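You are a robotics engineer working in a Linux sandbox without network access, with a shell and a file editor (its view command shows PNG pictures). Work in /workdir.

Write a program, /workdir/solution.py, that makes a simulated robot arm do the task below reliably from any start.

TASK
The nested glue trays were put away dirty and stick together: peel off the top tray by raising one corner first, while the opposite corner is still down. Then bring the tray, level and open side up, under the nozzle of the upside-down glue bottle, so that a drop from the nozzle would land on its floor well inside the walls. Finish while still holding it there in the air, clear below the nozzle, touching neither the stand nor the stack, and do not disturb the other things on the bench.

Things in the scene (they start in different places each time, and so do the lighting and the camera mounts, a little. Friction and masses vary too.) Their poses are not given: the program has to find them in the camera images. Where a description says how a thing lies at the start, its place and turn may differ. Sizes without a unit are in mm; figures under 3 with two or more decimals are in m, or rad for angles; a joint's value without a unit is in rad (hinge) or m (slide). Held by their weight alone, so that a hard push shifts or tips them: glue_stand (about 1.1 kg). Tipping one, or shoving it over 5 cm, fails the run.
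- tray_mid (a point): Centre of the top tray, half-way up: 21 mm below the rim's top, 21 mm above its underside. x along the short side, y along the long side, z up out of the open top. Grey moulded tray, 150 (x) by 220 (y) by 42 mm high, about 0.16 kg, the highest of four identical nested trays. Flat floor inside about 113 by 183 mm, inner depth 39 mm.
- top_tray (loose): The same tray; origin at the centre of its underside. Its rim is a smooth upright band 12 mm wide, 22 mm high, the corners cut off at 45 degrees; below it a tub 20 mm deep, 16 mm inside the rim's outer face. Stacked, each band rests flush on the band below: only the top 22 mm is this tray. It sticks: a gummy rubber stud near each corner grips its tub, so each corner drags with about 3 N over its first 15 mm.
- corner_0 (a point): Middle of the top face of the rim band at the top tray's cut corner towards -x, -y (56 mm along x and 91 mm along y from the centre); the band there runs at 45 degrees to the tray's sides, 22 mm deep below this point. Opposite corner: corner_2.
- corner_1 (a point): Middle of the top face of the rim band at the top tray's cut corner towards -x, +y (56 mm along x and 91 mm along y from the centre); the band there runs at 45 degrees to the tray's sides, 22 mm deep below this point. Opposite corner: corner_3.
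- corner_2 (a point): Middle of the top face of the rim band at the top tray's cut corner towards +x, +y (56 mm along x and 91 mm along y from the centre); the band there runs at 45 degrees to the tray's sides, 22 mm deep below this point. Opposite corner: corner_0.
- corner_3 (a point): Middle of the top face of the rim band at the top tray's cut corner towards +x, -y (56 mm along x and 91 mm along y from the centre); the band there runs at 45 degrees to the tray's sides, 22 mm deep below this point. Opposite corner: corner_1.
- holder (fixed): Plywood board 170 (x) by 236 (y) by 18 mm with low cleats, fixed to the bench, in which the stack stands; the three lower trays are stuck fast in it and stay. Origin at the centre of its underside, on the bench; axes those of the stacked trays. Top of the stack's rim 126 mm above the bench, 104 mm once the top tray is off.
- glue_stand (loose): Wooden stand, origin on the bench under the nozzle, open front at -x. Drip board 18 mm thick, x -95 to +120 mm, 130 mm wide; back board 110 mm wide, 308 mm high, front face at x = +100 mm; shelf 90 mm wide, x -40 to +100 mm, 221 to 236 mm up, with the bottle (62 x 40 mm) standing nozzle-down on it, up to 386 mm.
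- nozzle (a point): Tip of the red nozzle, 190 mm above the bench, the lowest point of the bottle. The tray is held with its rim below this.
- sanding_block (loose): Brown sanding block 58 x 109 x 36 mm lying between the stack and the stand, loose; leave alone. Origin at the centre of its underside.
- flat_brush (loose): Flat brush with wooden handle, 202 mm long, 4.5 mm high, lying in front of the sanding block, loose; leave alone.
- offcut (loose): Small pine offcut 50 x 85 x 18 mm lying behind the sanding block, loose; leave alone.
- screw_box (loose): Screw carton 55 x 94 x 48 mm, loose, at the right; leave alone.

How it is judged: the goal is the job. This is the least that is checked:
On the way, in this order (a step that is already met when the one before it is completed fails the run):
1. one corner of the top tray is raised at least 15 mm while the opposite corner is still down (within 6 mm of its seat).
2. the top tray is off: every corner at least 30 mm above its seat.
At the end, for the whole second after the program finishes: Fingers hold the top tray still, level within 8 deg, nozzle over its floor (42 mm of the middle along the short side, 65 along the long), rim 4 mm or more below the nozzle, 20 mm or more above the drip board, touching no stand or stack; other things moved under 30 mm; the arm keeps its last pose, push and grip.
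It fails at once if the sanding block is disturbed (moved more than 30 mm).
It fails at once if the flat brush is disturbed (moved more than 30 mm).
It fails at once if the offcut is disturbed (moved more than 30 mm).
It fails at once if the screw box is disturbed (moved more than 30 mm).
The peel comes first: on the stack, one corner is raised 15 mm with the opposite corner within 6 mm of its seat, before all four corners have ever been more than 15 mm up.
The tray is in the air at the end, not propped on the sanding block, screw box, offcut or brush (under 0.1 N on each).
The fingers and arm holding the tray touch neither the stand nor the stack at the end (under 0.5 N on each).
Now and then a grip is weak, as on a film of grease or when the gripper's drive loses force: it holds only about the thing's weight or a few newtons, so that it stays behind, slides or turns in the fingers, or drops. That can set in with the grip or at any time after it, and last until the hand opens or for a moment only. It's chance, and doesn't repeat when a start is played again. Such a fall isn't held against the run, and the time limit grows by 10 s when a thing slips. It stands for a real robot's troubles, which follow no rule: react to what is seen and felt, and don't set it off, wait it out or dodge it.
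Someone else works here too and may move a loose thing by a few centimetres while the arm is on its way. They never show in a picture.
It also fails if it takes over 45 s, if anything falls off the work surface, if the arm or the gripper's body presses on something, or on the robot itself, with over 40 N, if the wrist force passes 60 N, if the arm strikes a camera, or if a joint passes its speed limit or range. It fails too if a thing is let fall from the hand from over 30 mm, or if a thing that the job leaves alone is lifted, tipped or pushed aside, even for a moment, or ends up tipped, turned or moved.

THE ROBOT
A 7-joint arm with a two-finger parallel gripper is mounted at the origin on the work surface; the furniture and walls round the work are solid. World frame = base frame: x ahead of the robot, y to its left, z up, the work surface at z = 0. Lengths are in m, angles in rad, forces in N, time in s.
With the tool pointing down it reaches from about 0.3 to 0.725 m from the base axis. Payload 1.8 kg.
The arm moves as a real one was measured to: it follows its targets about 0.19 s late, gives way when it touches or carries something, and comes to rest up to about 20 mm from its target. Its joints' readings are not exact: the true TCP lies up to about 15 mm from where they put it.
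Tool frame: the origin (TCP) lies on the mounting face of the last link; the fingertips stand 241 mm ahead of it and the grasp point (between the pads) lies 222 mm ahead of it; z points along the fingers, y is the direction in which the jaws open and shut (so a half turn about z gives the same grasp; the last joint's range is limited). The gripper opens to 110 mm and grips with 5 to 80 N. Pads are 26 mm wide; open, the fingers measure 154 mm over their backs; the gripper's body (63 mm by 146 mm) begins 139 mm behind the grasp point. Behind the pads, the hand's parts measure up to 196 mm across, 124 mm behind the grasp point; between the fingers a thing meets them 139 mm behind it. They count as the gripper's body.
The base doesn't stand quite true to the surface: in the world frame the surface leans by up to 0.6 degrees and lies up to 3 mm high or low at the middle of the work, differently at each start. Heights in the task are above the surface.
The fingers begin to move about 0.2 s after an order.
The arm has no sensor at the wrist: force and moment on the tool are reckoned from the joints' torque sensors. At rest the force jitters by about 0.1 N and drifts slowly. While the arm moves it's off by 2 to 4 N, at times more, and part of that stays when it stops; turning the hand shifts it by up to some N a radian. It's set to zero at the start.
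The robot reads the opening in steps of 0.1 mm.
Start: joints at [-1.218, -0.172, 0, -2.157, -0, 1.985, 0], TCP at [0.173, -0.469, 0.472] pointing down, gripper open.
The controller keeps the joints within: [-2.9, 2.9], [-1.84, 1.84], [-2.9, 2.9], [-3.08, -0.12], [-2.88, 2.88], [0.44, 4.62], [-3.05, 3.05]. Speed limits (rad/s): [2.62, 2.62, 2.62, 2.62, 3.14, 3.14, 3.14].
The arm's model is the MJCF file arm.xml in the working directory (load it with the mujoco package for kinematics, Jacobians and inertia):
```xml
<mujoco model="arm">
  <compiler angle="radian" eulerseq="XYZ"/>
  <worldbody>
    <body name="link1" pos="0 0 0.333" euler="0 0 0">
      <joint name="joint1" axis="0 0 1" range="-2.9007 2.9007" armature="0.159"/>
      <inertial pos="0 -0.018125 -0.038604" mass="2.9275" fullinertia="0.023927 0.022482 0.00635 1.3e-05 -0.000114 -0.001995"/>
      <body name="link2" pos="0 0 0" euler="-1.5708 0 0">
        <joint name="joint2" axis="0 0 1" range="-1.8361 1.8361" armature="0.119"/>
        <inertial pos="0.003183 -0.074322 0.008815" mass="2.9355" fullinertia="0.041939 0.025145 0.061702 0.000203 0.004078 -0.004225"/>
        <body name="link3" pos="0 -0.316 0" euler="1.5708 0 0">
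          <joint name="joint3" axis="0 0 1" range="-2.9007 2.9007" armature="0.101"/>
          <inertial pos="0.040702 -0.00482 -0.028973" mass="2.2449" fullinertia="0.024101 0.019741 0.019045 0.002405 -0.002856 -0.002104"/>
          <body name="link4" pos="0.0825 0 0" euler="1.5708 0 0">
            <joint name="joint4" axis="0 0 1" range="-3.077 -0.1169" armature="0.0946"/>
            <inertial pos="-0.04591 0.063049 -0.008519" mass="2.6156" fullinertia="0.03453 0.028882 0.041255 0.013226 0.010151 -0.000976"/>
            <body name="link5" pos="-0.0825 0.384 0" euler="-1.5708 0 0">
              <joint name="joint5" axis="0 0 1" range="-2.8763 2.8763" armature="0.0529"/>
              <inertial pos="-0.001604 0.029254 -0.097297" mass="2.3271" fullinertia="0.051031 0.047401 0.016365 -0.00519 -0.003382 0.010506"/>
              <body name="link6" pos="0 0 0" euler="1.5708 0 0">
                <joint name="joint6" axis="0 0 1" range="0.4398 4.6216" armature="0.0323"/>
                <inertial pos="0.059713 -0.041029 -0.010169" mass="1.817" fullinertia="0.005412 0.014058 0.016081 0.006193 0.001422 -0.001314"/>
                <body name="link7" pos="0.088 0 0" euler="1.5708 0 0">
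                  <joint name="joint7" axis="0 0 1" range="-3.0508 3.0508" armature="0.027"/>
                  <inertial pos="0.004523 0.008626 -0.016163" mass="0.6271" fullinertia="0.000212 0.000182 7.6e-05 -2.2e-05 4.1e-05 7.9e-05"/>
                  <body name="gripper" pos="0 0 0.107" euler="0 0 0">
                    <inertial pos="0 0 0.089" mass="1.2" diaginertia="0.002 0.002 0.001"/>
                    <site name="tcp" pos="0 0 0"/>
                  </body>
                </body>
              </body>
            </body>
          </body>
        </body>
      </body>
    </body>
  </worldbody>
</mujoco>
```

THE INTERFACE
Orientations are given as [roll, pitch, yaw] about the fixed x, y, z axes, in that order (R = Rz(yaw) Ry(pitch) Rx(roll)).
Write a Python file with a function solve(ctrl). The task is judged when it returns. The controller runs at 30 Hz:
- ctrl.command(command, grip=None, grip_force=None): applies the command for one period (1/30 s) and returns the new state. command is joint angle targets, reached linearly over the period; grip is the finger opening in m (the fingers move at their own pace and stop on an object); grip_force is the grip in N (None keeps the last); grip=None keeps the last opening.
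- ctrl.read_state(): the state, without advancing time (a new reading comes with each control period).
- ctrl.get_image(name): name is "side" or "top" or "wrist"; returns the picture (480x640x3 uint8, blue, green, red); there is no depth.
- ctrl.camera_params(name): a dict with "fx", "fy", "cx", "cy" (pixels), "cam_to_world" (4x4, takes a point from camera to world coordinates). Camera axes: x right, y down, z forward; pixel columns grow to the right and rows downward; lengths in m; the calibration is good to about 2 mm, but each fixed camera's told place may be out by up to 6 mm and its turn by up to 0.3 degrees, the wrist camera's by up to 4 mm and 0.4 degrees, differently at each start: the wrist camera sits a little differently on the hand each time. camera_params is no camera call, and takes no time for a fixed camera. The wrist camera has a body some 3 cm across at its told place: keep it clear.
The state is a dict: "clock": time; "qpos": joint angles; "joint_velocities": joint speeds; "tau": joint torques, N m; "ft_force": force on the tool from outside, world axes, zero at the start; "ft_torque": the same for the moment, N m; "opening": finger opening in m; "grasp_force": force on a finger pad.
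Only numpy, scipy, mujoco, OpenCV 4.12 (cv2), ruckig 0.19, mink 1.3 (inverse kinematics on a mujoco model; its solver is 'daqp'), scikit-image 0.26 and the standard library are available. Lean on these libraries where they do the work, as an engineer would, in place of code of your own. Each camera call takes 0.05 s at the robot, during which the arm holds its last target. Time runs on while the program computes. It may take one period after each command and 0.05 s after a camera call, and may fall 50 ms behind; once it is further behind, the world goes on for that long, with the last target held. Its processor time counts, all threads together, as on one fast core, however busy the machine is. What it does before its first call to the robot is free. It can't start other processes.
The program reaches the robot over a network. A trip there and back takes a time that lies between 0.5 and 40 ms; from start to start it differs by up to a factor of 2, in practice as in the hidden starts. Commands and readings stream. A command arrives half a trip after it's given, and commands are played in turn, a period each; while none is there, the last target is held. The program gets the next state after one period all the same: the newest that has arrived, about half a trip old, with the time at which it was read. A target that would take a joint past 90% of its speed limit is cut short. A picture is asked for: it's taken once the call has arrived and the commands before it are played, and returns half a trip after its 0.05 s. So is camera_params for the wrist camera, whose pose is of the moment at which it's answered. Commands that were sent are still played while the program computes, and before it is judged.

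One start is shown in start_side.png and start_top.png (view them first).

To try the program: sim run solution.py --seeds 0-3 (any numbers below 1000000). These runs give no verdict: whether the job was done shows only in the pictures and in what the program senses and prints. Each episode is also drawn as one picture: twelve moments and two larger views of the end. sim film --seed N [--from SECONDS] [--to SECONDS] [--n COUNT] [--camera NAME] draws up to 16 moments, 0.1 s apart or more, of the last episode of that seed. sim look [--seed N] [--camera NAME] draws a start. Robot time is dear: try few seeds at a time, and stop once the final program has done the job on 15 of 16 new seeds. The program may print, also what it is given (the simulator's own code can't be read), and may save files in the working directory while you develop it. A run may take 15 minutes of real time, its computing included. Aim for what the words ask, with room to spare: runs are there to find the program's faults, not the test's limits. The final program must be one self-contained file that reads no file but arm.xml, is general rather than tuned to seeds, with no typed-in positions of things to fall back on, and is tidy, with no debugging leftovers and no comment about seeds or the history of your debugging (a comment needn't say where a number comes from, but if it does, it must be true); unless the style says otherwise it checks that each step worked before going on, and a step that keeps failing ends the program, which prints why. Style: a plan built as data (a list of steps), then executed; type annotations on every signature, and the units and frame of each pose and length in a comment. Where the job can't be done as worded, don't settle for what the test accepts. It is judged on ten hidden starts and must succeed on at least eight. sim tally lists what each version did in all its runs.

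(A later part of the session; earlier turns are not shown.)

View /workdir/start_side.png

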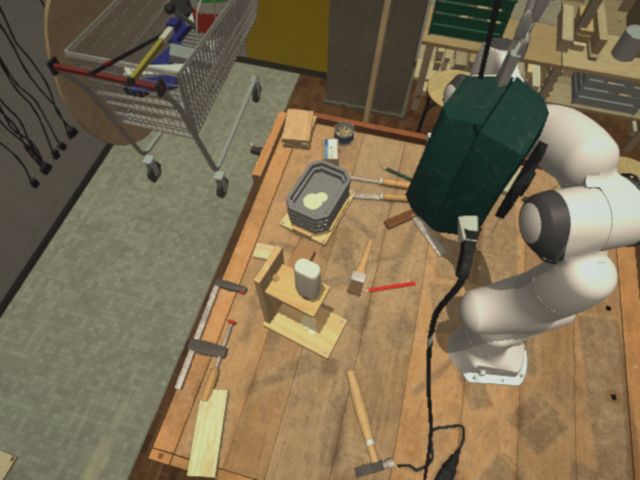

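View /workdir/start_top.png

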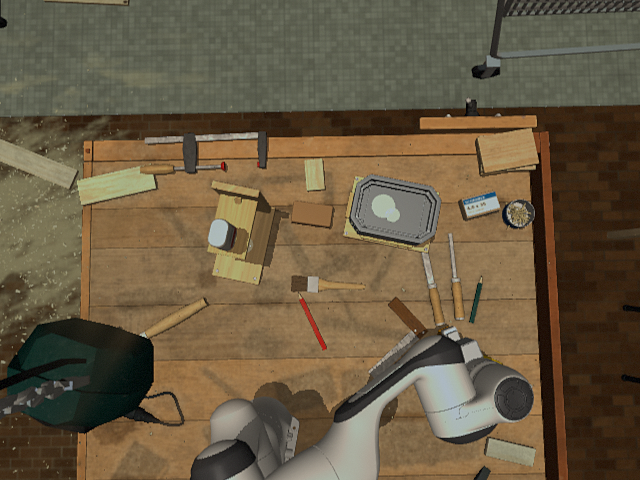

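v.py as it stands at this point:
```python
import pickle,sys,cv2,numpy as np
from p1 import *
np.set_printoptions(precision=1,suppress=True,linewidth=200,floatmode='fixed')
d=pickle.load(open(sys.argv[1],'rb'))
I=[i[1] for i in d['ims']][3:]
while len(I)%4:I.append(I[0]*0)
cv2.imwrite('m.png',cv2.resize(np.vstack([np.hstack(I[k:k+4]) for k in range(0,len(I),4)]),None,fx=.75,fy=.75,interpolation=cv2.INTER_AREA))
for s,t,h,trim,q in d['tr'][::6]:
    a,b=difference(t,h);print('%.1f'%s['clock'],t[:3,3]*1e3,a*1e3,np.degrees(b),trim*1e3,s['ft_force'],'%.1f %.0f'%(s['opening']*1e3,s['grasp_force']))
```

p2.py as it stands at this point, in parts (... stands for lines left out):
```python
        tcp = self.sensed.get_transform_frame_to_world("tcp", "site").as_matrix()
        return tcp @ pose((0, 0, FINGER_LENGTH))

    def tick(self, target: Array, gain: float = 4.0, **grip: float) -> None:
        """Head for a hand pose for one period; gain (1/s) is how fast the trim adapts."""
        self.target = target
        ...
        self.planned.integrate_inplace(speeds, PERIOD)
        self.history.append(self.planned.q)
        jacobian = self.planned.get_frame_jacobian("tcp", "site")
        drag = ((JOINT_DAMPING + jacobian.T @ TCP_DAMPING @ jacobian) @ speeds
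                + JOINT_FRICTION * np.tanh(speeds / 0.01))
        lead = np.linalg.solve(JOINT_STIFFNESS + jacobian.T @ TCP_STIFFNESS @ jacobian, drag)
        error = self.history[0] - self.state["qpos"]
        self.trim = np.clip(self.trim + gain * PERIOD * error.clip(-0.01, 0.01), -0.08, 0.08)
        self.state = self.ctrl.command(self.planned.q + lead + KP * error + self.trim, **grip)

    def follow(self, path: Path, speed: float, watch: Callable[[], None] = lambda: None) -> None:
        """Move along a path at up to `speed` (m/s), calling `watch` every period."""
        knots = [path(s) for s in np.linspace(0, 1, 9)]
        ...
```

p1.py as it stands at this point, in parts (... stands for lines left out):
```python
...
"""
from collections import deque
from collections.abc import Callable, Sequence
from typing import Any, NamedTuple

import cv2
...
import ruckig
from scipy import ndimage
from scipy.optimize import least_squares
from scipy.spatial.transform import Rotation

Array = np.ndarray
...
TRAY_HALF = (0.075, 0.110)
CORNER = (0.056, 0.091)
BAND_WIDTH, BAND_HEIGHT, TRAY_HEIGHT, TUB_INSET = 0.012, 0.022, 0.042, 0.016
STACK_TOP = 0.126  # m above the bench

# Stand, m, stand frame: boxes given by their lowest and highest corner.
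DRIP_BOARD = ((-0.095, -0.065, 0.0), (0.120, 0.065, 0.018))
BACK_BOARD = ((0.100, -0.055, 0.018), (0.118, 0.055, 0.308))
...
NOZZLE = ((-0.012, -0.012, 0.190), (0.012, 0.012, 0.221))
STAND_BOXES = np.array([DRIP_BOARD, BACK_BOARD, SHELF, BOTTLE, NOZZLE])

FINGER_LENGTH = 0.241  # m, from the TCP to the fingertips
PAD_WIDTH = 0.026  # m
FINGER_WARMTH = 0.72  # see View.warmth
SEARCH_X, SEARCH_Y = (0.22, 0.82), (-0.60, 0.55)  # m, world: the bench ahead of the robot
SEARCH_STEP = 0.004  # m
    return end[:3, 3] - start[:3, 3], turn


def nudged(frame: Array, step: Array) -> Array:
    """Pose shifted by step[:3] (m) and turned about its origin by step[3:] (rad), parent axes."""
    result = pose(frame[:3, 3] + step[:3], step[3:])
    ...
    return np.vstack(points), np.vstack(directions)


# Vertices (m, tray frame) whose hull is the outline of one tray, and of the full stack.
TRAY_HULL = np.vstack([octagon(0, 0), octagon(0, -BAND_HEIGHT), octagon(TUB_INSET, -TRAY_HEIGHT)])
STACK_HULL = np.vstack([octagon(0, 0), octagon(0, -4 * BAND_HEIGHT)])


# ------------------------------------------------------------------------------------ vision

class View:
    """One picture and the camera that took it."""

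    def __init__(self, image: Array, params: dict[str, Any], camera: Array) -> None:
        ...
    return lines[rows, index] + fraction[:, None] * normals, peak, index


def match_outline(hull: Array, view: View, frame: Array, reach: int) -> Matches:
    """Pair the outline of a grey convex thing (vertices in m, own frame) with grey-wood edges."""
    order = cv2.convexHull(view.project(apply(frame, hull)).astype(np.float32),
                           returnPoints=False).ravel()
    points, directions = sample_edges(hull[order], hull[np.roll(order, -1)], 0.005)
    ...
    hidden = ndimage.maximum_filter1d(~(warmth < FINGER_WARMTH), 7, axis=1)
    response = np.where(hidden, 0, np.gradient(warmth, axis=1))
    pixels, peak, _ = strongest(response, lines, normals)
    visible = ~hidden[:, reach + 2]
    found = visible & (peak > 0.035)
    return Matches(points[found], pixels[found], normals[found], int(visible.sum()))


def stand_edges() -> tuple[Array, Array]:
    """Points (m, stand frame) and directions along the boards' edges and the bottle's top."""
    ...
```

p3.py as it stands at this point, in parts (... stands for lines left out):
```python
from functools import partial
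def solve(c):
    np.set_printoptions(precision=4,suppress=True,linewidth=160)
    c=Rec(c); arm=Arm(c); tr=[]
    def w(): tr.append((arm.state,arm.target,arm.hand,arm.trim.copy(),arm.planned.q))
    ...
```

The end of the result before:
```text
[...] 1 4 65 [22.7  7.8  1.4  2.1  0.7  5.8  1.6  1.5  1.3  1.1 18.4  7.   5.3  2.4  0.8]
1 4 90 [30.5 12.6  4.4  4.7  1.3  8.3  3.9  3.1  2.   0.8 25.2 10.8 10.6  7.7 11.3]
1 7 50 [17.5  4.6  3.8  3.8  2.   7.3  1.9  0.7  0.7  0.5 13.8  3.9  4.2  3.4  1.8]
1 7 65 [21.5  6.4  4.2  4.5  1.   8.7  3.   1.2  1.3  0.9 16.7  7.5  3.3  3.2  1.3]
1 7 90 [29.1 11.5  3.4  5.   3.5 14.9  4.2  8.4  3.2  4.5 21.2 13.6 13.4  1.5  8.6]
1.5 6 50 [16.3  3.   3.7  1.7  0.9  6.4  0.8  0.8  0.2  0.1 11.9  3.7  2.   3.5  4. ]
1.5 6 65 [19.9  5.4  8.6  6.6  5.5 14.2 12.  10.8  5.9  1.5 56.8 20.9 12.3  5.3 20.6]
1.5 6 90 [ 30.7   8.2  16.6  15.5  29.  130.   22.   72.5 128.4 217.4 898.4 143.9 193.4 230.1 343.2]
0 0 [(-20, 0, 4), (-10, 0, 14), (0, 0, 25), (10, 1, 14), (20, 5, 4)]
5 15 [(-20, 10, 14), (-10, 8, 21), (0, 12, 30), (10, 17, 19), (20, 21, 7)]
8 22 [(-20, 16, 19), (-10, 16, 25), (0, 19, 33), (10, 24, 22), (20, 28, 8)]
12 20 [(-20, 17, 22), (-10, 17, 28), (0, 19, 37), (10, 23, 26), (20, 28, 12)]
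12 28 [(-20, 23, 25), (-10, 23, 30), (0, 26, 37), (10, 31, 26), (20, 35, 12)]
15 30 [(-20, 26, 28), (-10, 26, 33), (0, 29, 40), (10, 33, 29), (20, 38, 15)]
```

```bash
cd /workdir; python - <<'E'
s=open('p2.py').read()
s=s.replace("gain: float = 4.0","gain: float = 3.5").replace("KP * error","0.7 * error.clip(-0.04, 0.04)").replace(",KI)",")")
s=s.replace("""        drag = ((JOINT_DAMPING + jacobian.T @ TCP_DAMPING @ jacobian) @ speeds
                + JOINT_FRICTION * np.tanh(speeds / 0.01))
        lead = np.linalg.solve(JOINT_STIFFNESS + jacobian.T @ TCP_STIFFNESS @ jacobian, drag)
""","""        acceleration = np.clip(np.diff(self.history, 2, axis=0)[-1] / PERIOD ** 2, -4, 4)
        torque = (self.planned.get_inertia_matrix() @ acceleration
                  + (JOINT_DAMPING + jacobian.T @ TCP_DAMPING @ jacobian) @ speeds
                  + JOINT_FRICTION * np.tanh(speeds / 0.01))
        lead = np.linalg.solve(JOINT_STIFFNESS + jacobian.T @ TCP_STIFFNESS @ jacobian, torque)
""")
s=s.replace("""        self.state = self.ctrl.command(self.planned.q + lead + 0.7 * error.clip(-0.04, 0.04) + self.trim, **grip)
""","""        feedback = 0.7 * error.clip(-0.04, 0.04) + self.trim
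        self.state = self.ctrl.command(self.planned.q + lead + feedback, **grip)
""")
s=s[:s.index("    def follow")]+'''    def follow(self, path: Path, speed: float, watch: Callable[[], None],
               tolerance: float = 0.005) -> None:
        """Move along a path at up to `speed` (m/s) and settle within `tolerance` (m) of its end.

        `watch` is called every period, and may stop the move by raising.
        """
        knots = [path(s) for s in np.linspace(0, 1, 9)]
        length = sum(map(distance, knots, knots[1:])) + 1e-4
        move, timing = ruckig.InputParameter(1), ruckig.Trajectory(1)
        move.target_position = [1.0]
        move.max_velocity, move.max_acceleration, move.max_jerk = (
            [factor * speed / length] for factor in (1, 2, 8))
        ruckig.Ruckig(1).calculate(move, timing)
        for time in np.arange(PERIOD, timing.duration + PERIOD, PERIOD):
            self.tick(path(timing.at_time(min(time, timing.duration))[0][0]))
            watch()
        recent = deque([self.hand], maxlen=4)
        for _ in range(round(1.5 / PERIOD)):
            self.tick(self.target)
            watch()
            recent.append(self.hand)
            still = len(recent) == recent.maxlen and distance(recent[0], recent[-1]) < 0.0008
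            if still and distance(recent[-1], self.target) < tolerance:
                return
        if distance(self.hand, self.target) > tolerance + 0.008:
            raise StepFailed("the hand did not reach its target")

    def set_jaws(self, opening: float, force: float) -> None:
        """Move the jaws to an opening (m), or against a thing with a force (N), and let them stop."""
        readings = []
        for _ in range(round(1.5 / PERIOD)):
            self.tick(self.target, gain=0.0, grip=opening, grip_force=force)
            readings.append(self.state["opening"])
            if len(readings) > 0.45 / PERIOD and np.ptp(readings[-4:]) < 0.0004:
                return
'''
open('p2.py','w').write(s)

s=open('p1.py').read()
s=s.replace("from typing","from functools import partial\nfrom itertools import product\nfrom typing")
s=s.replace('''def nudged(''','''def distance(start: Array, end: Array) -> float:
    """How far apart two poses are (m), a turn counting as its arc at a radius of 0.25 m."""
    shift, turn = difference(start, end)
    return float(max(np.linalg.norm(shift), 0.25 * np.linalg.norm(turn)))


def raised(frame: Array, height: float) -> Array:
    """Pose moved up by a height (m) along its parent frame's z."""
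    return pose((0, 0, height)) @ frame


def nudged(''')
s=s.replace('''def match_outline(hull: Array, view: View, frame: Array, reach: int) -> Matches:
    """Pair the outline of a grey convex thing (vertices in m, own frame) with grey-wood edges."""
''','''def match_outline(hull: Array, others: Sequence[Array], view: View, frame: Array,
                  reach: int) -> Matches:
    """Pair the outline of a grey convex thing (hull: m, own frame) with grey-to-wood edges.

    others: vertices (m, world) of convex things against or behind which the outline is lost.
    """
''')
s=s.replace('''    visible = ~hidden[:, reach + 2]
''','''    visible = ~hidden[:, reach + 2]
    for other in others:
        sides = ConvexHull(view.project(other)).equations
        visible &= np.max(lines[:, reach + 2] @ sides[:, :2].T + sides[:, 2], axis=1) > 2
''')
s=s.replace("from scipy.spatial.t","from scipy.spatial import ConvexHull\nfrom scipy.spatial.t")
s=s.replace("FINGER_WARMTH = 0.72","FINGER_WARMTH = 0.70")
s=s.replace('''# Vertices (m, tray frame) whose hull is the outline of one tray, and of the full stack.
''','''def box_points(box: Sequence[Sequence[float]], spacing: float) -> Array:
    """Points (m, the box's frame) at most `spacing` (m) apart on the surface of a box."""
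    axes = [np.linspace(low, high, int(np.ceil((high - low) / spacing)) + 1)
            for low, high in zip(*box)]
    points = np.array(list(product(*axes)))
    return points[((points == box[0]) | (points == box[1])).any(axis=1)]


def gap(points: Array, boxes: Array, frame: Array) -> float:
    """Least distance (m) from world points to boxes that are given in a posed frame."""
    local = apply(np.linalg.inv(frame), points)
    outside = np.maximum(boxes[:, :1] - local, local - boxes[:, 1:]).clip(min=0)
    return float(np.sqrt(np.einsum("bpk,bpk->bp", outside, outside).min()))


# Vertices (m, top tray's frame) of one tray, of the full stack and of the three lower trays.
''')
s=s.replace('''octagon(0, -4 * BAND_HEIGHT)])
''','''octagon(0, -4 * BAND_HEIGHT)])
LOWER_HULL = np.vstack([octagon(0, -BAND_HEIGHT), octagon(0, -4 * BAND_HEIGHT)])
# Points (m, own frame) on the tray and on the hand, for keeping them clear of things.
TRAY_POINTS = np.vstack([sample_edges(ring, np.roll(ring, 1, axis=0), 0.02)[0]
                         for ring in np.split(TRAY_HULL, 3)] + [TRAY_HULL])
HAND_POINTS = np.vstack([box_points(box, 0.03) for box in HAND_BOXES])
''')
s=s.replace('''STACK_TOP = 0.126  # m above the bench
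''','''STACK_TOP = 0.126  # m above the bench
STACK_BOXES = np.array([((-0.075, -0.110, -STACK_TOP), (0.075, 0.110, -BAND_HEIGHT))])
''')
s=s.replace('''FINGER_LENGTH =''','''# Hand, m, hand frame: fingers, body, camera and flange.
HAND_BOXES = (((-0.015, -0.045, -0.143), (0.015, 0.045, 0.0)),
              ((-0.032, -0.073, -0.241), (0.032, 0.073, -0.143)),
              ((0.030, -0.040, -0.260), (0.100, 0.040, -0.200)),
              ((-0.045, -0.045, -0.390), (0.045, 0.045, -0.241)))
FINGER_LENGTH =''')
open('p1.py','w').write(s)
E
cat > p3.py <<'E'


# --------------------------------------------------------------------------------------- job

JAWS_OPEN, JAWS_EMPTY = 0.040, 0.004  # m
GRIP_FORCE = 70.0  # N
GRIP_DEPTH = 0.016  # m, fingertips below the top of the rim
LOOK_HEIGHT = 0.12  # m, hand above its grasp while it measures the tray
PEEL_ANGLE = np.radians(8)
PEEL_PIVOT = 0.090  # m, tray frame: beyond the middle, just short of the far corner, to keep it down
LIFT = 0.055  # m, above where the tray lay
HOLD_HEIGHT = 0.150  # m, rim above the bench under the nozzle
STAND_OFF = 0.110  # m, along the stand's -x, before the tray slides in
BUMP_FORCE = 18.0  # N
# How far a guess may be out, along (m) and about (rad) the world's axes.
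LYING_LEVEL = (0.02, 0.02, 0.001, 0.001, 0.001, 0.2)
LYING_ANYHOW = (0.02, 0.02, 0.02, 0.2, 0.2, 0.2)


class GripFailed(StepFailed):
    """The tray is not, or no longer, properly in the fingers."""


def corner_grasp(side: int, lean: float) -> Array:
    """Hand pose (tray frame) on the corner towards -x and side * y, leaning (rad) along the band."""
    depth = GRIP_DEPTH - 0.4 * PAD_WIDTH * abs(np.sin(lean))
    return (upright((-CORNER[0], side * CORNER[1], -depth), side * np.pi / 4)
            @ pose(rotvec=(np.pi, 0, 0)) @ pose(rotvec=(0, lean, 0)))


def under_nozzle(side: int) -> Array:
    """Final tray pose (stand frame), off centre just enough to keep the hand off the bottle."""
    return upright((0, 0, HOLD_HEIGHT), -side * np.radians(5)) @ pose((-0.010, side * 0.024, 0))


class Job:
    """What is known about the bench, and the steps that act on it.

    The joints' readings and the fixed cameras disagree a little about the world. Poses are in the
    world of the readings, except those named `seen_`, which `to_arm` takes there.
    """

    def __init__(self, ctrl: Any) -> None:
        self.ctrl = ctrl
        self.arm = Arm(ctrl)
        self.params = {name: ctrl.camera_params(name) for name in ("top", "side", "wrist")}
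        self.cameras = {name: np.array(self.params[name]["cam_to_world"]) for name in ("top", "side")}
        self.home = self.arm.hand  # hand pose from which the arm hides nothing
        # Pose of the wrist camera in the hand frame.
        self.mount = np.linalg.inv(self.home) @ self.params["wrist"]["cam_to_world"]
        self.to_arm = np.eye(4)
        self.seen_stand = self.seen_seat = self.seen_tray = np.eye(4)
        self.tray = np.eye(4)  # pose in which the tray last lay
        self.grasp = np.eye(4)  # pose of the hand in the tray frame
        self.side = -1  # sign of the held corner's y in the tray frame

    @property
    def stand(self) -> Array:
        """Pose of the stand."""
        return self.to_arm @ self.seen_stand

    @property
    def seat(self) -> Array:
        """Pose that the top tray has on the stack."""
        return self.to_arm @ self.seen_seat

    @property
    def held_tray(self) -> Array:
        """Pose of the tray while it is in the hand."""
        return self.arm.hand @ np.linalg.inv(self.grasp)

    # Sensing

    def fixed_views(self) -> list[View]:
        """Fresh pictures from the top and the side camera."""
        return [View(self.ctrl.get_image(name), self.params[name], camera)
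                for name, camera in self.cameras.items()]

    def wrist_view(self) -> View:
        """A fresh picture from the wrist camera."""
        image = self.ctrl.get_image("wrist")
        self.arm.state = self.ctrl.read_state()
        return View(image, self.params["wrist"], self.arm.hand @ self.mount)

    def on_stack(self, tray: Array) -> bool:
        """Whether a tray pose is that of a tray on the stack."""
        return bool(np.linalg.norm(tray[:3, 3] - self.seat[:3, 3]) < 0.03)

    def feeler(self, holding: bool) -> Callable[[], None]:
        """A check to repeat during a move: nothing is hit, and a held tray is still there."""
        rest = np.array(self.arm.state["ft_force"])

        def watch() -> None:
            if holding and self.arm.state["opening"] < JAWS_EMPTY:
                raise GripFailed("the tray slipped out of the fingers")
            if np.linalg.norm(self.arm.state["ft_force"] - rest) > BUMP_FORCE:
                self.arm.target = self.arm.hand
                raise StepFailed("the hand met resistance")
        return watch

    def see_grasp(self) -> Fit:
        """How the tray has moved in the fingers, as a pose in the hand frame."""
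        view = View(self.ctrl.get_image("wrist"), self.params["wrist"], self.mount)
        to_hand = np.linalg.inv(self.arm.hand)
        match = partial(match_outline, apply(np.linalg.inv(self.grasp), TRAY_HULL),
                        [apply(to_hand @ self.seat, LOWER_HULL), FINGER_MOUNTS])
        return fit_model(match, [view], np.eye(4), (0.002, 0.0005, 0.002, 0.05, 0.1, 0.01),
                         (30, 15, 6, 3))

    def check_grasp(self) -> None:
        """Look at the tray in the fingers, and fail if it has slid or turned."""
        fit = self.see_grasp()
        if fit.share < 0.5 or tilt_of(fit.pose) > np.radians(6) or fit.pose[2, 3] > 0.008:
            raise GripFailed("the tray slid or turned in the fingers")

    def see_stand(self, views: Sequence[View]) -> float:
        """Find the stand again, and return how far (m) it has been moved."""
        fit = fit_model(match_stand, views, self.seen_stand, LYING_LEVEL, (4, 3))
        if fit.share < 0.5:
            guesses = [self.seen_stand @ upright((0, 0, 0), yaw)
                       for yaw in np.radians(np.arange(-20, 21, 5))]
            fit = max(fit, search_stand(views, guesses, 0.072), key=lambda f: f.share)
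        if fit.share < 0.3:
            raise StepFailed("the stand is not to be seen where it stood")
        moved, self.seen_stand = distance(self.seen_stand, fit.pose), fit.pose
        return moved

    # Planning

    def clearance(self, hand: Array, holding: bool) -> float:
        """Least distance (m) of the hand at a pose, and of a held tray, from stand and stack."""
        points = apply(hand, HAND_POINTS)
        if holding:
            points = np.vstack([points, apply(hand @ np.linalg.inv(self.grasp), TRAY_POINTS)])
        return min(gap(points, STAND_BOXES, self.stand), 2 * gap(points, STACK_BOXES, self.seat))

    def risk(self, hand: Array, holding: bool) -> float:
        """Grows from zero as a hand pose nears stand, stack, lamp or the arm's limits."""
        x, y, z = hand[:3, 3]
        twist = abs(yaw_of(upright((0, 0, 0), -np.arctan2(y, x)) @ hand))
        excess = np.array([0.06 / (self.clearance(hand, holding) + 0.002) - 1,
                           (0.32 - np.hypot(x, y)) / 0.02, (np.hypot(x, y) - 0.70) / 0.02,
                           (z - 0.27) / 0.02, (twist - 2.3) / 0.1])
        return float(np.sum(excess.clip(min=0) ** 2))

    def travel(self, goal: Array, holding: bool) -> None:
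        """Take the hand to a pose, swinging round whatever is in the way."""
        start = self.arm.target
        middle = (start + goal)[:3, 3] * (1, 1, 0)
        inward = -middle / np.linalg.norm(middle)
        shares = np.linspace(0, 1, 14)[1:-1]
        best, lowest = line(start, goal), np.inf
        for aside, up in product(np.arange(0, 0.25, 0.04), (0.0, 0.04, 0.08)):
            cost = 10 * aside + 25 * up
            if cost < lowest:
                path = line(start, goal, aside * inward + (0, 0, up))
                cost += sum(self.risk(path(s), holding) for s in shares)
                if cost < lowest:
                    best, lowest = path, cost
        if min(self.clearance(best(s), holding) for s in shares) < 0.005:
            raise StepFailed("there is no clear way")
        self.arm.follow(best, 0.25 if holding else 0.35, self.feeler(holding))

    def choose_grasp(self) -> None:
        """Pick the corner, and the hand's lean, that leave most room now and under the nozzle."""
        def cost(option: tuple[float, int, float]) -> float:
            half_turn, side, lean = option
            grasp = corner_grasp(side, lean)
            hand = self.tray @ upright((0, 0, 0), half_turn) @ grasp
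            final = self.stand @ under_nozzle(side) @ grasp
            poses = (hand, raised(hand, LOOK_HEIGHT / 2), raised(hand, LOOK_HEIGHT), final)
            # The wrist camera sees more of a tray that is held on its -y side.
            return (sum(self.risk(p, False) for p in poses) + 4 * (side > 0) + 25 * abs(lean)
                    + np.sum(difference(hand, final)[1] ** 2))

        half_turn, self.side, lean = min(product((0, np.pi), (-1, 1), (0, -0.35, 0.35)), key=cost)
        self.tray = self.tray @ upright((0, 0, 0), half_turn)
        self.grasp = corner_grasp(self.side, lean)

    # Steps

    def calibrate(self) -> None:
        """Correct the wrist camera's place on the hand from where it sees the fingertips."""
        view = View(self.ctrl.get_image("wrist"), self.params["wrist"], self.mount)
        fit = fit_model(partial(match_fingers, self.arm.state["opening"]), [view], np.eye(4),
                        (0.003,) * 3 + (0.001,) * 3, (14, 5, 3))
        if fit.share < 0.6:
            raise StepFailed("the wrist camera does not see the fingertips")
        self.mount = np.linalg.inv(fit.pose) @ self.mount

    def survey(self) -> None:
        """Find the stand and the stack, and make the fixed cameras agree about the stand."""
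        views = self.fixed_views()
        stand = find_stand(views).pose
        fits = [search_stand([view], [stand], 0.016) for view in views]
        if min(fit.share for fit in fits) < 0.45:
            raise StepFailed("the glue stand is not to be seen")
        stand[:3, 3] = np.mean([fit.pose[:3, 3] for fit in fits], axis=0)
        for name, fit in zip(self.cameras, fits):
            self.cameras[name][:3, 3] += stand[:3, 3] - fit.pose[:3, 3]
        views = self.fixed_views()
        stack = max((fit_model(partial(match_outline, STACK_HULL, []), views, guess, LYING_LEVEL,
                               (6, 4, 3)) for guess in tray_candidates(views[0], STACK_TOP, 2)),
                    key=lambda f: f.support)
        if stack.share < 0.4:
            raise StepFailed("the stack of trays is not to be seen")
        self.seen_stand, self.seen_seat, self.seen_tray = stand, stack.pose, stack.pose

    def approach(self) -> None:
        """Bring the hand above a corner of the tray and measure the tray from there."""
        self.tray = self.to_arm @ self.seen_tray
        self.choose_grasp()
        self.arm.tick(self.arm.target, grip=JAWS_OPEN)
        self.travel(raised(self.tray @ self.grasp, LOOK_HEIGHT), holding=False)
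        if self.on_stack(self.tray):
            match = partial(match_outline, STACK_HULL, [])
        else:
            match = partial(match_outline, TRAY_HULL, [apply(self.seat, LOWER_HULL)])
        fit = fit_model(match, [self.wrist_view()], self.tray, LYING_ANYHOW, (40, 20, 8, 4, 3))
        if fit.share < 0.5 or fit.support < 40:
            raise StepFailed("the wrist camera does not find the tray")
        self.tray = fit.pose
        if self.seen_tray is self.seen_seat:
            self.to_arm = pose(self.tray[:3, 3] - self.seen_seat[:3, 3])

    def grip(self) -> None:
        """Straddle the band at the corner and close on it."""
        goal = self.tray @ self.grasp
        self.arm.follow(line(self.arm.target, raised(goal, 0.032)), 0.15, self.feeler(False), 0.004)
        self.arm.follow(line(self.arm.target, goal), 0.05, self.feeler(False), 0.0015)
        self.arm.set_jaws(0.0, GRIP_FORCE)
        if not JAWS_EMPTY < self.arm.state["opening"] < BAND_WIDTH + 0.004:
            raise GripFailed("the fingers did not close on the band")

    def peel(self) -> None:
        """Raise the held corner, turning the tray about the opposite one, which stays down."""
        if not self.on_stack(self.tray):
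            return
        across = np.array([1, -self.side, 0]) / np.sqrt(2)
        pivot = self.tray @ pose(PEEL_PIVOT * across - (0, 0, BAND_HEIGHT))
        turn = PEEL_ANGLE * np.cross((0, 0, 1), across)
        hand = np.linalg.inv(pivot) @ self.arm.target
        seated = self.held_tray
        self.arm.follow(lambda s: pivot @ pose(rotvec=s * turn) @ hand, 0.025, self.feeler(True))
        self.check_grasp()
        corners = np.outer((-1, 1), (CORNER[0], -self.side * CORNER[1], 0))
        near, far = apply(np.linalg.inv(seated) @ self.held_tray, corners)[:, 2]
        print(f"held corner up {near * 1000:.0f} mm, opposite corner {far * 1000:.0f} mm")
        if near < 0.018 or far > 0.005:
            raise GripFailed("the corner did not come up on its own")

    def lift(self) -> None:
        """Lift the tray clear and level it."""
        x, y, z = self.tray[:3, 3]
        level = upright((x, y, max(z + LIFT, self.stand[2, 3] + HOLD_HEIGHT)), yaw_of(self.tray))
        self.arm.follow(line(self.arm.target, level @ self.grasp), 0.06, self.feeler(True), 0.008)
        self.check_grasp()

    def carry(self) -> None:
        """Carry the tray to the open front of the stand."""
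        self.see_stand(self.fixed_views())
        front = self.stand @ pose((-STAND_OFF, 0, 0)) @ under_nozzle(self.side)
        self.travel(front @ self.grasp, holding=True)
        self.check_grasp()

    def align(self) -> None:
        """See tray and stand in the same pictures, so that the arm's own error drops out."""
        views = self.fixed_views()
        self.see_stand(views)
        guess = np.linalg.inv(self.to_arm) @ self.held_tray
        fit = fit_model(partial(match_outline, TRAY_HULL, self.clutter()), views, guess,
                        (0.01, 0.01, 0.002, 0.02, 0.02, 0.02), (6, 4, 3))
        if fit.support < 50:
            raise StepFailed("the fixed cameras do not see the tray in the hand")
        self.to_arm = pose(self.held_tray[:3, 3] - fit.pose[:3, 3])

    def clutter(self) -> list[Array]:
        """Vertices (m, fixed cameras' world) of the things that can blot out the tray's outline."""
        return [apply(self.seen_seat, LOWER_HULL)] + [
            apply(self.seen_stand, box_points(box, 1.0)) for box in (BACK_BOARD, SHELF, BOTTLE)]

    def slide_in(self) -> None:
        """Slide the tray under the nozzle."""
        goal = self.stand @ under_nozzle(self.side) @ self.grasp
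        self.arm.follow(line(self.arm.target, goal), 0.09, self.feeler(True), 0.003)

    def confirm(self) -> None:
        """Check that the stand has stayed put and that the tray is still level in the fingers."""
        if self.see_stand(self.fixed_views()) > 0.012:
            raise StepFailed("the stand has been moved")
        self.check_grasp()
        x, y, z = apply(np.linalg.inv(self.held_tray) @ self.stand, (0, 0, NOZZLE[0][2])) * 1000
        print(f"nozzle {z:.0f} mm above the rim, ({x:.0f}, {y:.0f}) mm from the tray's middle")


FINGER_MOUNTS = box_points(((-0.02, -0.05, -0.15), (0.02, 0.05, -0.125)), 1.0)


def solve(ctrl: Any) -> None:
    job = Job(ctrl)
    for step in (Job.calibrate, Job.survey, Job.approach, Job.grip, Job.peel, Job.lift, Job.carry, Job.align, Job.slide_in, Job.confirm):
        print('%.1f' % job.arm.state['clock'], step.__name__)
        try:
            step(job)
        except StepFailed as e:
            print('FAILED', e)
            for i in range(4):
                job.see_grasp(); job.fixed_views()
                for _ in range(8): job.arm.tick(job.arm.target)
            return
E
cat > tail.py <<'E'

_solve=solve; _fit=fit_model; _tick=Arm.tick; TR=[]; FITS=[]
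def fit_model(match,views,guess,freedom,reaches):
    import sys
    f=_fit(match,views,guess,freedom,reaches); fr=sys._getframe(1); n=fr.f_code.co_name
    if n in('see_grasp','approach','align','see_stand','find_tray'):
        a,b=difference(guess,f.pose)
        print('      [%s]'%n,'d',np.round(a*1e3,1),np.round(np.degrees(b),1),f.support,round(f.share,2),np.round(f.pose[:3,3],3) if n=='approach' else '')
    return f
def tick(s,*a,**k):
    _tick(s,*a,**k); TR.append((s.state,s.target,s.hand,s.trim.copy(),s.planned.q))
Arm.tick=tick
def solve(c):
    np.set_printoptions(suppress=True)
    c=Rec(c)
    try: _solve(c)
    finally: c.save(tr=TR)
E
cat > go.sh <<'E'
cat p1.py p2.py p3.py > solution.py; cat solution.py rec.py tail.py $EXTRA > dev.py
for s in "$@"; do sim run dev.py --seeds $s | grep -v '^1 run'; mv data/run.pkl data/r$s.pkl; done
E
bash go.sh 0 2;  python v.py data/r0.pkl | cut -c1-170
```

```text
seed 0: ran (18.89 s, 0.46 s of it while the program computed)
  peaks (forces smoothed over 0.04 s; joint_speed as a share of its limit): {'wrist_N': 5.71, 'joint_speed': 0.52}
  printed:
    0.0 calibrate
    0.0 survey
    0.0 approach
          [approach] d [  9.2 -13.4   6. ] [-0.9 -1.   0. ] 137 1.0 [0.497 0.071 0.133]
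    3.2 grip
    6.6 peel
          [see_grasp] d [-4.1 -0.4  0.1] [-0.1 -1.  -0.1] 23 1.0 
    held corner up 29 mm, opposite corner -1 mm
    8.9 lift
          [see_grasp] d [-3.9 -0.3  0.5] [-0.6 -0.6 -0.3] 26 1.0 
    10.4 carry
          [see_stand] d [ 0.1 -0.4 -0.2] [-0.   0.   0.2] 332 0.74 
          [see_grasp] d [-3.9 -0.3  0.7] [-1.   0.5 -0.1] 49 0.96 
    15.1 align
          [see_stand] d [-0.3 -0.  -0.3] [-0.   0.  -0.1] 333 0.75 
          [align] d [ 4.2  1.4 -1.8] [3.  0.2 0.1] 164 0.7 
    15.1 slide_in
    17.3 confirm
          [see_stand] d [-0.3  0.1 -0.2] [0. 0. 0.] 292 0.66 
          [see_grasp] d [-3.9 -0.3  0.5] [-0.8  0.4 -0.1] 50 0.98 
    nozzle 41 mm above the rim, (9, 25) mm from the tray's middle
seed 0 drawn, picture: /workdir/pics/film_11_0.png
seed 2: ran (10.51 s, 0.47 s of it while the program computed)
  peaks (forces smoothed over 0.04 s; joint_speed as a share of its limit): {'wrist_N': 6.15, 'joint_speed': 0.4}
  printed:
    0.0 calibrate
    0.0 survey
    0.0 approach
          [approach] d [ -6.8 -19.7   0.6] [-2.   0.5 -0.7] 134 0.89 [ 0.558 -0.375  0.125]
    2.8 grip
    6.2 peel
    FAILED the tray slipped out of the fingers
          [see_grasp] d [-1.   0.2  0.8] [-2.3 -7.2 -0.3] 23 0.96 
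          [see_grasp] d [0.3 0.  0. ] [-0.1  0.1  0. ] 1 0.04 
          [see_grasp] d [1.4 0.1 0.2] [-0.3  0.5  0. ] 1 0.04 
          [see_grasp] d [ 1.9  0.  -0.1] [ 0.5 -2.1  0.3] 7 0.14 
seed 2 drawn, picture: /workdir/pics/film_12_2.png
0.8 [ 171.7 -466.2  226.9] [ 0.0  0.0 -0.0] [-0.0 -0.0  0.0] [0.0 0.0 0.0 0.0 0.0 0.0 0.0] [-0.1 -0.3 -0.1] 110.5 0
1.0 [ 173.5 -463.0  226.9] [-2.4 -1.2 -2.3] [ 0.3  0.1 -0.2] [ 0.3 -0.4  0.0  0.1  0.0  0.0  0.1] [ 0.1 -1.4  0.3] 108.9 0
1.2 [ 185.7 -441.7  227.1] [-7.3 -7.8 -6.1] [ 0.8  0.3 -0.5] [ 4.8 -6.3  0.0 -1.6  0.1  0.8  3.1] [-2.1 -2.8 -0.8] 46.3 0
1.4 [ 211.6 -396.6  227.5] [ -6.6 -13.3  -1.6] [ 0.3  0.2 -0.6] [ 11.4 -13.3  -0.3  -8.5   0.4   2.9   7.7] [-2.4 -1.9 -0.3] 40.1 0
1.6 [ 245.7 -337.2  228.1] [-7.1 -9.5 -1.5] [-0.1  0.2 -0.5] [ 16.0 -18.2  -2.7 -12.7   1.2   3.2  10.0] [-2.4 -0.2 -0.7] 40.1 0
1.8 [ 280.5 -276.5  228.6] [-10.9  -9.2  -4.0] [-0.1  0.3 -0.6] [ 19.7 -13.6  -6.2  -6.4   2.5   0.5  11.1] [-2.0  0.3 -2.6] 39.9 0
2.0 [ 315.4 -215.8  229.1] [-10.5 -12.3  -2.8] [-0.1  0.3 -0.7] [26.7 -9.4 -9.6  0.6  4.1 -2.8 15.4] [-2.2 -0.0 -1.0] 39.9 0
2.2 [ 350.2 -155.1  229.7] [-9.4 -9.8 -2.5] [-0.1  0.3 -0.7] [ 32.7  -7.6 -12.6   5.8   5.7  -3.9  18.0] [-1.3 -0.1 -1.7] 39.9 0
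2.4 [384.9 -94.7 230.2] [-9.3 -9.9 -1.1] [-0.0  0.1 -0.7] [ 34.0  -1.8 -13.6  12.7   7.2  -3.0  16.6] [-3.7 -1.1 -2.3] 39.9 0
2.6 [414.2 -43.7 230.7] [-3.2 -5.5 -0.8] [ 0.1 -0.0 -0.5] [ 32.3   2.0 -11.2  16.9   8.1  -3.5  14.7] [-2.0  0.1 -0.6] 40.1 0
2.8 [430.4 -15.3 230.9] [ 1.1  1.9 -1.4] [ 0.1  0.3 -0.1] [25.5 -3.5 -8.1 13.1  8.4 -4.5  8.5] [-2.4  0.2 -1.3] 40.1 0
3.0 [434.4  -8.4 231.0] [ 1.8  2.9 -0.2] [0.1 0.2 0.1] [ 18.5 -10.4  -5.0   6.2   8.5  -3.4   3.1] [-2.8 -1.1 -0.6] 40.1 0
3.2 [434.5  -8.3 231.0] [ 1.6  2.8 -0.1] [0.1 0.2 0.1] [ 11.5 -16.4  -1.8   0.7   8.5  -1.8   0.4] [-2.5 -0.8 -1.1] 40.1 0
3.4 [434.7  -8.8 228.5] [0.0 3.2 1.2] [0.1 0.3 0.1] [  4.5 -21.3   1.3  -4.3   8.5   0.3  -2.3] [-2.8 -0.6 -0.2] 40.1 0
3.6 [436.2 -10.8 216.3] [-2.9  2.9  3.2] [ 0.3  0.3 -0.1] [ -2.3 -23.1   4.4  -7.2   7.8   5.8  -5.6] [-3.3 -0.1 -0.3] 40.1 0
3.8 [438.7 -14.5 194.3] [-2.6  0.7  5.7] [ 0.3 -0.2 -0.1] [ -5.0 -17.7   7.0  -4.0   5.2   9.1  -6.6] [-3.0 -0.1  0.7] 39.9 0
4.0 [441.5 -18.5 170.8] [-0.5  1.0  4.0] [ 0.1 -0.2  0.1] [ -4.7 -11.2   8.1   0.7   3.6   8.1  -4.6] [-3.2  2.2  0.5] 39.9 0
4.2 [443.3 -21.2 154.8] [ 0.9  1.2 -0.1] [ 0.1 -0.1  0.1] [ -5.8 -10.7   8.2   3.2   3.0   3.6  -3.9] [-1.7  1.1 -0.3] 40.1 0
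4.4 [443.9 -22.0 149.8] [ 0.8 -0.1 -0.7] [ 0.1 -0.0 -0.1] [ -6.0 -14.0   8.1   3.7   2.3  -1.0  -3.9] [-3.2  0.4 -1.5] 40.1 0
4.6 [443.9 -22.0 149.6] [ 0.8  0.2 -0.5] [ 0.1 -0.0 -0.1] [ -5.3 -16.0   7.9   3.0   1.3  -2.6  -4.0] [-3.4  0.4 -1.2] 40.1 0
4.8 [443.9 -22.0 149.1] [0.8 0.2 0.1] [ 0.1 -0.0 -0.1] [ -4.7 -17.8   7.3   2.1   0.2  -3.9  -4.1] [-3.4  0.4 -1.2] 40.1 0
5.0 [443.9 -22.0 145.6] [-0.9  0.3  2.0] [ 0.1  0.1 -0.1] [ -4.1 -18.5   6.8   0.5  -0.9  -2.9  -4.2] [-3.3  0.2 -0.9] 40.1 0
5.2 [443.9 -22.0 138.3] [-2.0  0.4  2.4] [ 0.1  0.1 -0.0] [ -3.5 -15.4   6.2   0.6  -2.1   2.1  -4.1] [-3.7 -0.5  1.6] 40.1 0
5.4 [443.9 -22.0 129.4] [-0.5  0.6  1.4] [ 0.1 -0.1 -0.0] [ -3.0 -11.8   5.6   3.2  -3.6   3.1  -3.6] [-3.3 -0.4  0.6] 40.1 0
5.6 [443.9 -22.0 122.0] [0.4 0.6 0.4] [ 0.1  0.0 -0.0] [ -2.6 -11.6   5.0   4.1  -5.4   2.1  -2.8] [-3.3  0.2 -0.4] 40.1 0
5.8 [443.9 -22.0 118.3] [0.4 0.7 0.0] [ 0.1 -0.0  0.0] [ -2.3 -13.3   4.5   3.4  -7.5   1.2  -1.7] [-2.9  0.3 -0.2] 40.1 0
6.0 [443.9 -22.0 117.6] [0.2 0.7 0.2] [ 0.1 -0.0  0.0] [ -2.0 -13.8   3.9   3.1  -9.6   0.9  -0.5] [-2.5  0.2 -0.1] 40.1 0
6.2 [443.9 -22.0 117.6] [0.2 0.7 0.2] [ 0.1 -0.0  0.0] [ -1.8 -13.8   3.5   2.8 -11.1   1.1   0.3] [-2.3  0.1 -0.3] 40.1 0
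6.4 [443.9 -22.0 117.6] [0.2 0.5 0.2] [ 0.1 -0.0  0.0] [ -1.8 -13.8   3.5   2.8 -11.1   1.1   0.3] [-2.3  0.4 -0.3] 30.8 0
6.6 [443.9 -22.0 117.6] [0.4 1.0 0.3] [ 0.1 -0.0  0.1] [ -1.8 -13.8   3.5   2.8 -11.1   1.1   0.3] [-1.9  0.2 -0.7] 9.3 70
6.8 [443.9 -22.0 117.8] [0.4 0.9 0.1] [ 0.1 -0.1  0.1] [ -1.7 -13.9   2.3   2.4 -12.4   1.0   1.6] [-1.8  0.8 -0.7] 9.3 70
7.0 [444.0 -22.0 119.2] [ 0.5  0.8 -1.1] [ 0.1 -0.3  0.2] [ -1.2 -13.5   1.1   3.5 -14.2  -1.3   4.3] [-2.3  1.8 -2.7] 9.3 70
7.2 [444.0 -21.8 122.1] [ 0.4  0.6 -3.5] [ 0.1 -0.4  0.2] [ -1.1 -13.0  -0.1   8.4 -14.3  -8.2   5.4] [-1.9  2.3 -3.8] 9.3 70
7.4 [444.1 -21.6 125.8] [ 0.8  0.3 -3.7] [ 0.2 -0.2  0.1] [ -0.4 -16.4  -1.2  12.0 -14.8 -15.2   6.6] [-1.9  1.4 -7.0] 9.3 70
7.6 [444.3 -21.3 129.7] [ 1.0  0.1 -2.6] [ 0.1 -0.2  0.1] [  0.5 -21.0  -2.4  12.4 -14.9 -20.5   7.6] [-0.1  2.5 -8.5] 9.3 70
7.8 [444.5 -21.0 133.6] [ 1.0  0.1 -1.0] [ 0.1 -0.3  0.1] [  1.2 -23.5  -3.6  13.1 -14.3 -25.0   7.3] [-0.7  2.5 -6.7] 9.3 70
8.0 [444.7 -20.5 137.4] [0.4 0.3 2.0] [ 0.0 -0.3 -0.1] [  1.6 -22.1  -4.8  12.9 -14.1 -24.8   6.1] [-1.7  2.9 -5.2] 9.3 70
8.2 [445.0 -20.1 141.0] [ 0.8 -0.1  1.0] [-0.0 -0.4  0.0] [  1.4 -18.1  -6.0  12.9 -12.5 -23.9   3.4] [-2.0  2.4 -4.0] 9.3 70
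8.4 [445.2 -19.8 143.5] [ 1.2 -0.5  0.8] [ 0.0 -0.1 -0.0] [  2.4 -16.9  -7.2  12.5 -11.5 -24.5   2.5] [-2.6  1.5 -2.6] 9.3 70
8.6 [445.3 -19.6 144.5] [ 1.0 -0.3  2.3] [-0.1 -0.0 -0.1] [  3.8 -17.4  -8.4   8.7 -11.2 -21.7   2.3] [-2.0  1.3 -2.6] 9.3 70
8.8 [445.3 -19.6 144.6] [ 0.7 -0.4  2.3] [-0.1  0.0 -0.1] [  4.9 -17.2  -9.5   4.5 -10.8 -16.9   1.3] [-2.0  1.1 -1.8] 9.3 70
9.1 [445.3 -19.6 144.7] [ 0.7 -0.4  2.1] [-0.1  0.0 -0.1] [  6.0 -16.8 -10.7   0.5 -10.4 -12.2   0.4] [-2.1  1.1 -1.7] 9.3 70
9.3 [445.2 -19.8 146.8] [ 0.2 -0.2 -0.1] [-0.5  0.3 -0.2] [  6.2 -17.7 -11.7  -3.8  -8.7  -7.2  -2.3] [-0.7  1.4 -1.2] 9.3 70
9.5 [444.9 -20.3 152.5] [-1.8 -0.8 -4.0] [-0.8  0.5 -0.3] [  2.8 -20.5 -11.2  -5.2  -3.4  -5.5  -9.3] [-1.6  0.9 -4.0] 9.3 70
9.7 [444.4 -20.9 160.4] [-4.7 -3.8 -3.9] [-0.7  0.8 -0.1] [  1.7 -22.2 -10.1  -1.7   3.5  -3.9 -15.0] [-3.1 -1.7 -3.8] 9.3 70
9.9 [444.0 -21.4 167.4] [-1.7 -0.9  0.2] [-0.2  0.1  0.0] [  3.6 -19.3  -8.6   2.2   6.3  -1.0 -13.9] [-3.8 -1.3 -1.5] 9.3 70
10.1 [443.7 -21.7 171.3] [-1.8  0.9  0.2] [-0.0  0.1  0.1] [  2.3 -13.9  -7.1   5.0   5.9   0.5 -12.5] [-3.6 -0.2 -1.9] 9.3 70
10.3 [443.7 -21.8 172.1] [-2.7 -1.1 -1.2] [0.0 0.3 0.0] [  1.2 -11.2  -5.5   8.0   5.5   2.2 -10.8] [-2.4 -0.4 -1.8] 9.3 70
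10.7 [443.6 -21.8 172.1] [-2.2 -1.2 -0.9] [0.0 0.2 0.0] [ 1.8 -9.6 -4.0 10.8  5.8  4.1 -8.7] [-2.5 -0.1 -1.6] 9.3 70
10.9 [437.7 -23.5 171.7] [3.6 0.5 0.2] [ 0.0  0.1 -0.3] [ 2.0 -9.8 -2.5 11.5  6.2  5.8 -7.6] [-2.1  0.4 -1.4] 9.3 70
11.1 [416.4 -30.7 170.3] [11.3  3.7  1.9] [ 0.0 -0.0 -0.6] [ -1.6 -16.4  -0.9   4.8   6.5   7.7 -12.7] [-1.4  0.8 -2.3] 9.3 70
11.3 [384.3 -46.3 167.7] [8.8 4.4 0.7] [ 0.0 -0.1 -0.7] [ -6.7 -23.4   0.6  -2.2   6.8   8.1 -19.7] [-3.6  0.6 -2.5] 9.3 70
11.5 [355.7 -68.9 164.8] [3.3 4.8 0.2] [-0.0 -0.5 -0.6] [ -9.6 -22.8   2.1  -0.8   7.1   3.3 -24.3] [-3.7  1.4 -2.8] 9.3 70
11.7 [336.7 -96.6 161.8] [0.9 7.1 0.8] [-0.0 -0.4 -0.4] [-12.4 -15.8   3.6   6.2   7.4  -0.3 -26.3] [-3.1  1.2 -1.6] 9.3 70
11.9 [ 327.4 -129.1  158.8] [-1.5  7.8  1.4] [-0.0 -0.2 -0.4] [-16.7  -8.8   5.1  12.9   7.7  -0.5 -29.1] [-2.6  1.3 -1.4] 9.3 70
12.1 [ 327.9 -166.5  155.8] [-2.8  7.0  0.6] [-0.1 -0.2 -0.4] [-18.1  -1.8   6.3  19.9   8.0  -0.1 -29.5] [-4.7  1.5 -1.4] 9.3 70
12.3 [ 338.0 -208.8  152.8] [-2.5  7.5  0.6] [-0.2 -0.2 -0.3] [-17.3   3.7   5.9  24.7   8.2  -2.2 -28.3] [-5.5  2.2 -1.9] 9.3 70
12.5 [ 357.8 -256.0  149.9] [-5.0  8.7  0.5] [-0.1 -0.1 -0.3] [-17.0   7.0   4.8  28.0   8.5  -4.3 -27.3] [-3.4  1.3 -1.3] 9.3 70
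12.7 [ 387.4 -308.1  146.9] [-7.6  9.1  0.8] [-0.2 -0.2 -0.4] [-15.4  12.7   3.7  34.1   8.7  -7.3 -25.5] [-6.2  1.5 -1.8] 9.3 70
12.9 [ 426.4 -364.8  143.9] [-9.2 10.0  0.0] [-0.2 -0.3 -0.4] [-13.0  19.7   2.6  41.1   9.0 -13.8 -23.2] [-6.0 -0.1 -1.8] 9.3 70
13.1 [ 466.4 -416.0  141.4] [-6.9  5.9 -2.4] [ 0.0  0.0 -0.1] [-10.6  24.0   1.6  47.6   9.2 -20.2 -20.5] [-5.6 -0.4 -2.5] 9.3 70
13.3 [ 491.3 -445.4  140.1] [ 0.0 -2.3 -2.6] [0.1 0.1 0.1] [ -7.4  18.0   0.5  42.8   9.4 -20.3 -15.3] [-5.2 -3.2 -2.5] 9.3 70
13.5 [ 497.4 -452.5  139.8] [ 3.3 -5.0 -0.6] [0.1 0.1 0.1] [ -4.4  11.0  -0.6  35.8   9.7 -13.6 -10.7] [-8.5  0.8 -1.7] 9.3 70
13.7 [ 497.4 -452.6  139.8] [ 3.1 -4.8 -0.6] [0.1 0.1 0.1] [-1.9  4.0 -1.6 28.8  9.9 -6.6 -7.6] [-7.5  0.2 -1.9] 9.3 70
13.9 [ 497.4 -452.6  139.8] [ 2.8 -4.5 -1.0] [0.1 0.1 0.1] [ 0.7 -3.0 -2.7 21.8 10.1  0.4 -4.5] [-6.8  0.4 -1.9] 9.3 70
14.1 [ 497.4 -452.6  139.8] [ 3.7 -5.1  0.9] [-0.1 -0.1  0.1] [  3.2 -10.0  -3.8  14.8  10.4   7.4  -1.4] [-7.1  0.3 -2.5] 9.3 70
14.3 [ 497.4 -452.6  139.8] [ 4.2 -4.5  2.6] [-0.2 -0.3  0.2] [  5.2 -17.0  -4.8   7.8  10.6  12.7   1.7] [-6.9 -0.2 -2.6] 9.3 70
14.5 [ 497.4 -452.6  139.8] [ 4.3 -3.9  3.1] [-0.3 -0.3  0.3] [  6.4 -23.6  -5.9   0.8  10.8  15.7   4.8] [-6.5 -1.1 -2.7] 9.3 70
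14.7 [ 497.4 -452.6  139.8] [ 3.8 -3.5  3.7] [-0.3 -0.4  0.1] [  7.4 -28.2  -7.0  -6.2  11.1  17.1   7.4] [-6.1 -1.2 -3.4] 9.3 70
14.9 [ 497.4 -452.6  139.8] [ 2.8 -2.6  3.6] [-0.3 -0.3  0.1] [  8.5 -30.5  -8.0 -13.2  11.3  18.2   8.6] [-5.2 -1.7 -2.6] 9.3 70
15.3 [ 497.4 -452.6  139.8] [ 0.9 -0.7  0.5] [-0.1 -0.1  0.0] [  9.5 -31.4  -9.1 -19.0  11.5  18.9   9.3] [-5.4 -2.4 -0.9] 9.3 70
15.5 [ 498.8 -451.9  139.8] [-0.1 -1.0  0.5] [-0.1 -0.1 -0.1] [ 10.6 -31.9 -10.2 -20.3  11.8  18.3   9.5] [-6.3 -2.9 -1.0] 9.3 70
15.7 [ 505.5 -448.5  139.9] [-2.0  0.8  0.5] [-0.1 -0.1 -0.3] [ 11.5 -30.2 -11.3 -18.1  12.0  16.3   6.4] [-4.7 -1.4 -1.8] 9.3 70
15.9 [ 518.3 -442.0  140.1] [-3.3  1.0  2.4] [-0.3 -0.4 -0.1] [ 11.1 -23.5 -12.3 -11.1  12.2  10.4   2.4] [-7.5 -0.3 -2.2] 9.3 70
16.1 [ 534.2 -433.9  140.3] [-4.2 -1.0  1.2] [-0.3 -0.3 -0.1] [ 11.6 -16.5 -13.2  -4.1  12.4   3.4   1.1] [-6.6 -0.9 -1.9] 9.3 70
16.3 [ 550.2 -425.8  140.6] [-4.7 -0.9 -2.3] [-0.0 -0.0 -0.1] [ 12.8 -10.4 -13.5   2.9  12.6  -3.6   0.6] [-6.9 -2.0 -2.0] 9.3 70
16.5 [ 566.2 -417.6  140.8] [-3.7  0.3 -1.9] [0.0 0.1 0.0] [ 13.0  -7.5 -13.4   9.9  12.8  -9.3   0.1] [-5.0 -0.9 -3.1] 9.3 70
16.7 [ 580.3 -410.5  141.1] [-2.2  0.6  0.3] [ 0.0  0.0 -0.0] [ 11.8  -4.6 -13.4  15.9  12.9 -11.8  -0.9] [-7.3 -0.4 -2.5] 9.3 70
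16.9 [ 588.7 -406.2  141.2] [-0.5 -0.1  0.1] [-0.0  0.0 -0.0] [ 10.7  -3.1 -13.3  17.4  13.1 -11.7  -2.3] [-5.0 -2.0 -1.9] 9.3 70
17.1 [ 591.1 -405.0  141.2] [ 0.5 -0.1 -1.2] [ 0.0  0.1 -0.0] [ 10.2  -4.9 -13.2  15.5  13.2 -11.1  -3.3] [-5.4 -1.9 -1.2] 9.3 70
17.3 [ 591.2 -405.0  141.2] [ 0.6 -0.1 -1.2] [0.0 0.0 0.0] [  9.7  -7.6 -13.1  13.2  13.4 -10.9  -3.8] [-5.9 -2.0 -1.4] 9.3 70
```

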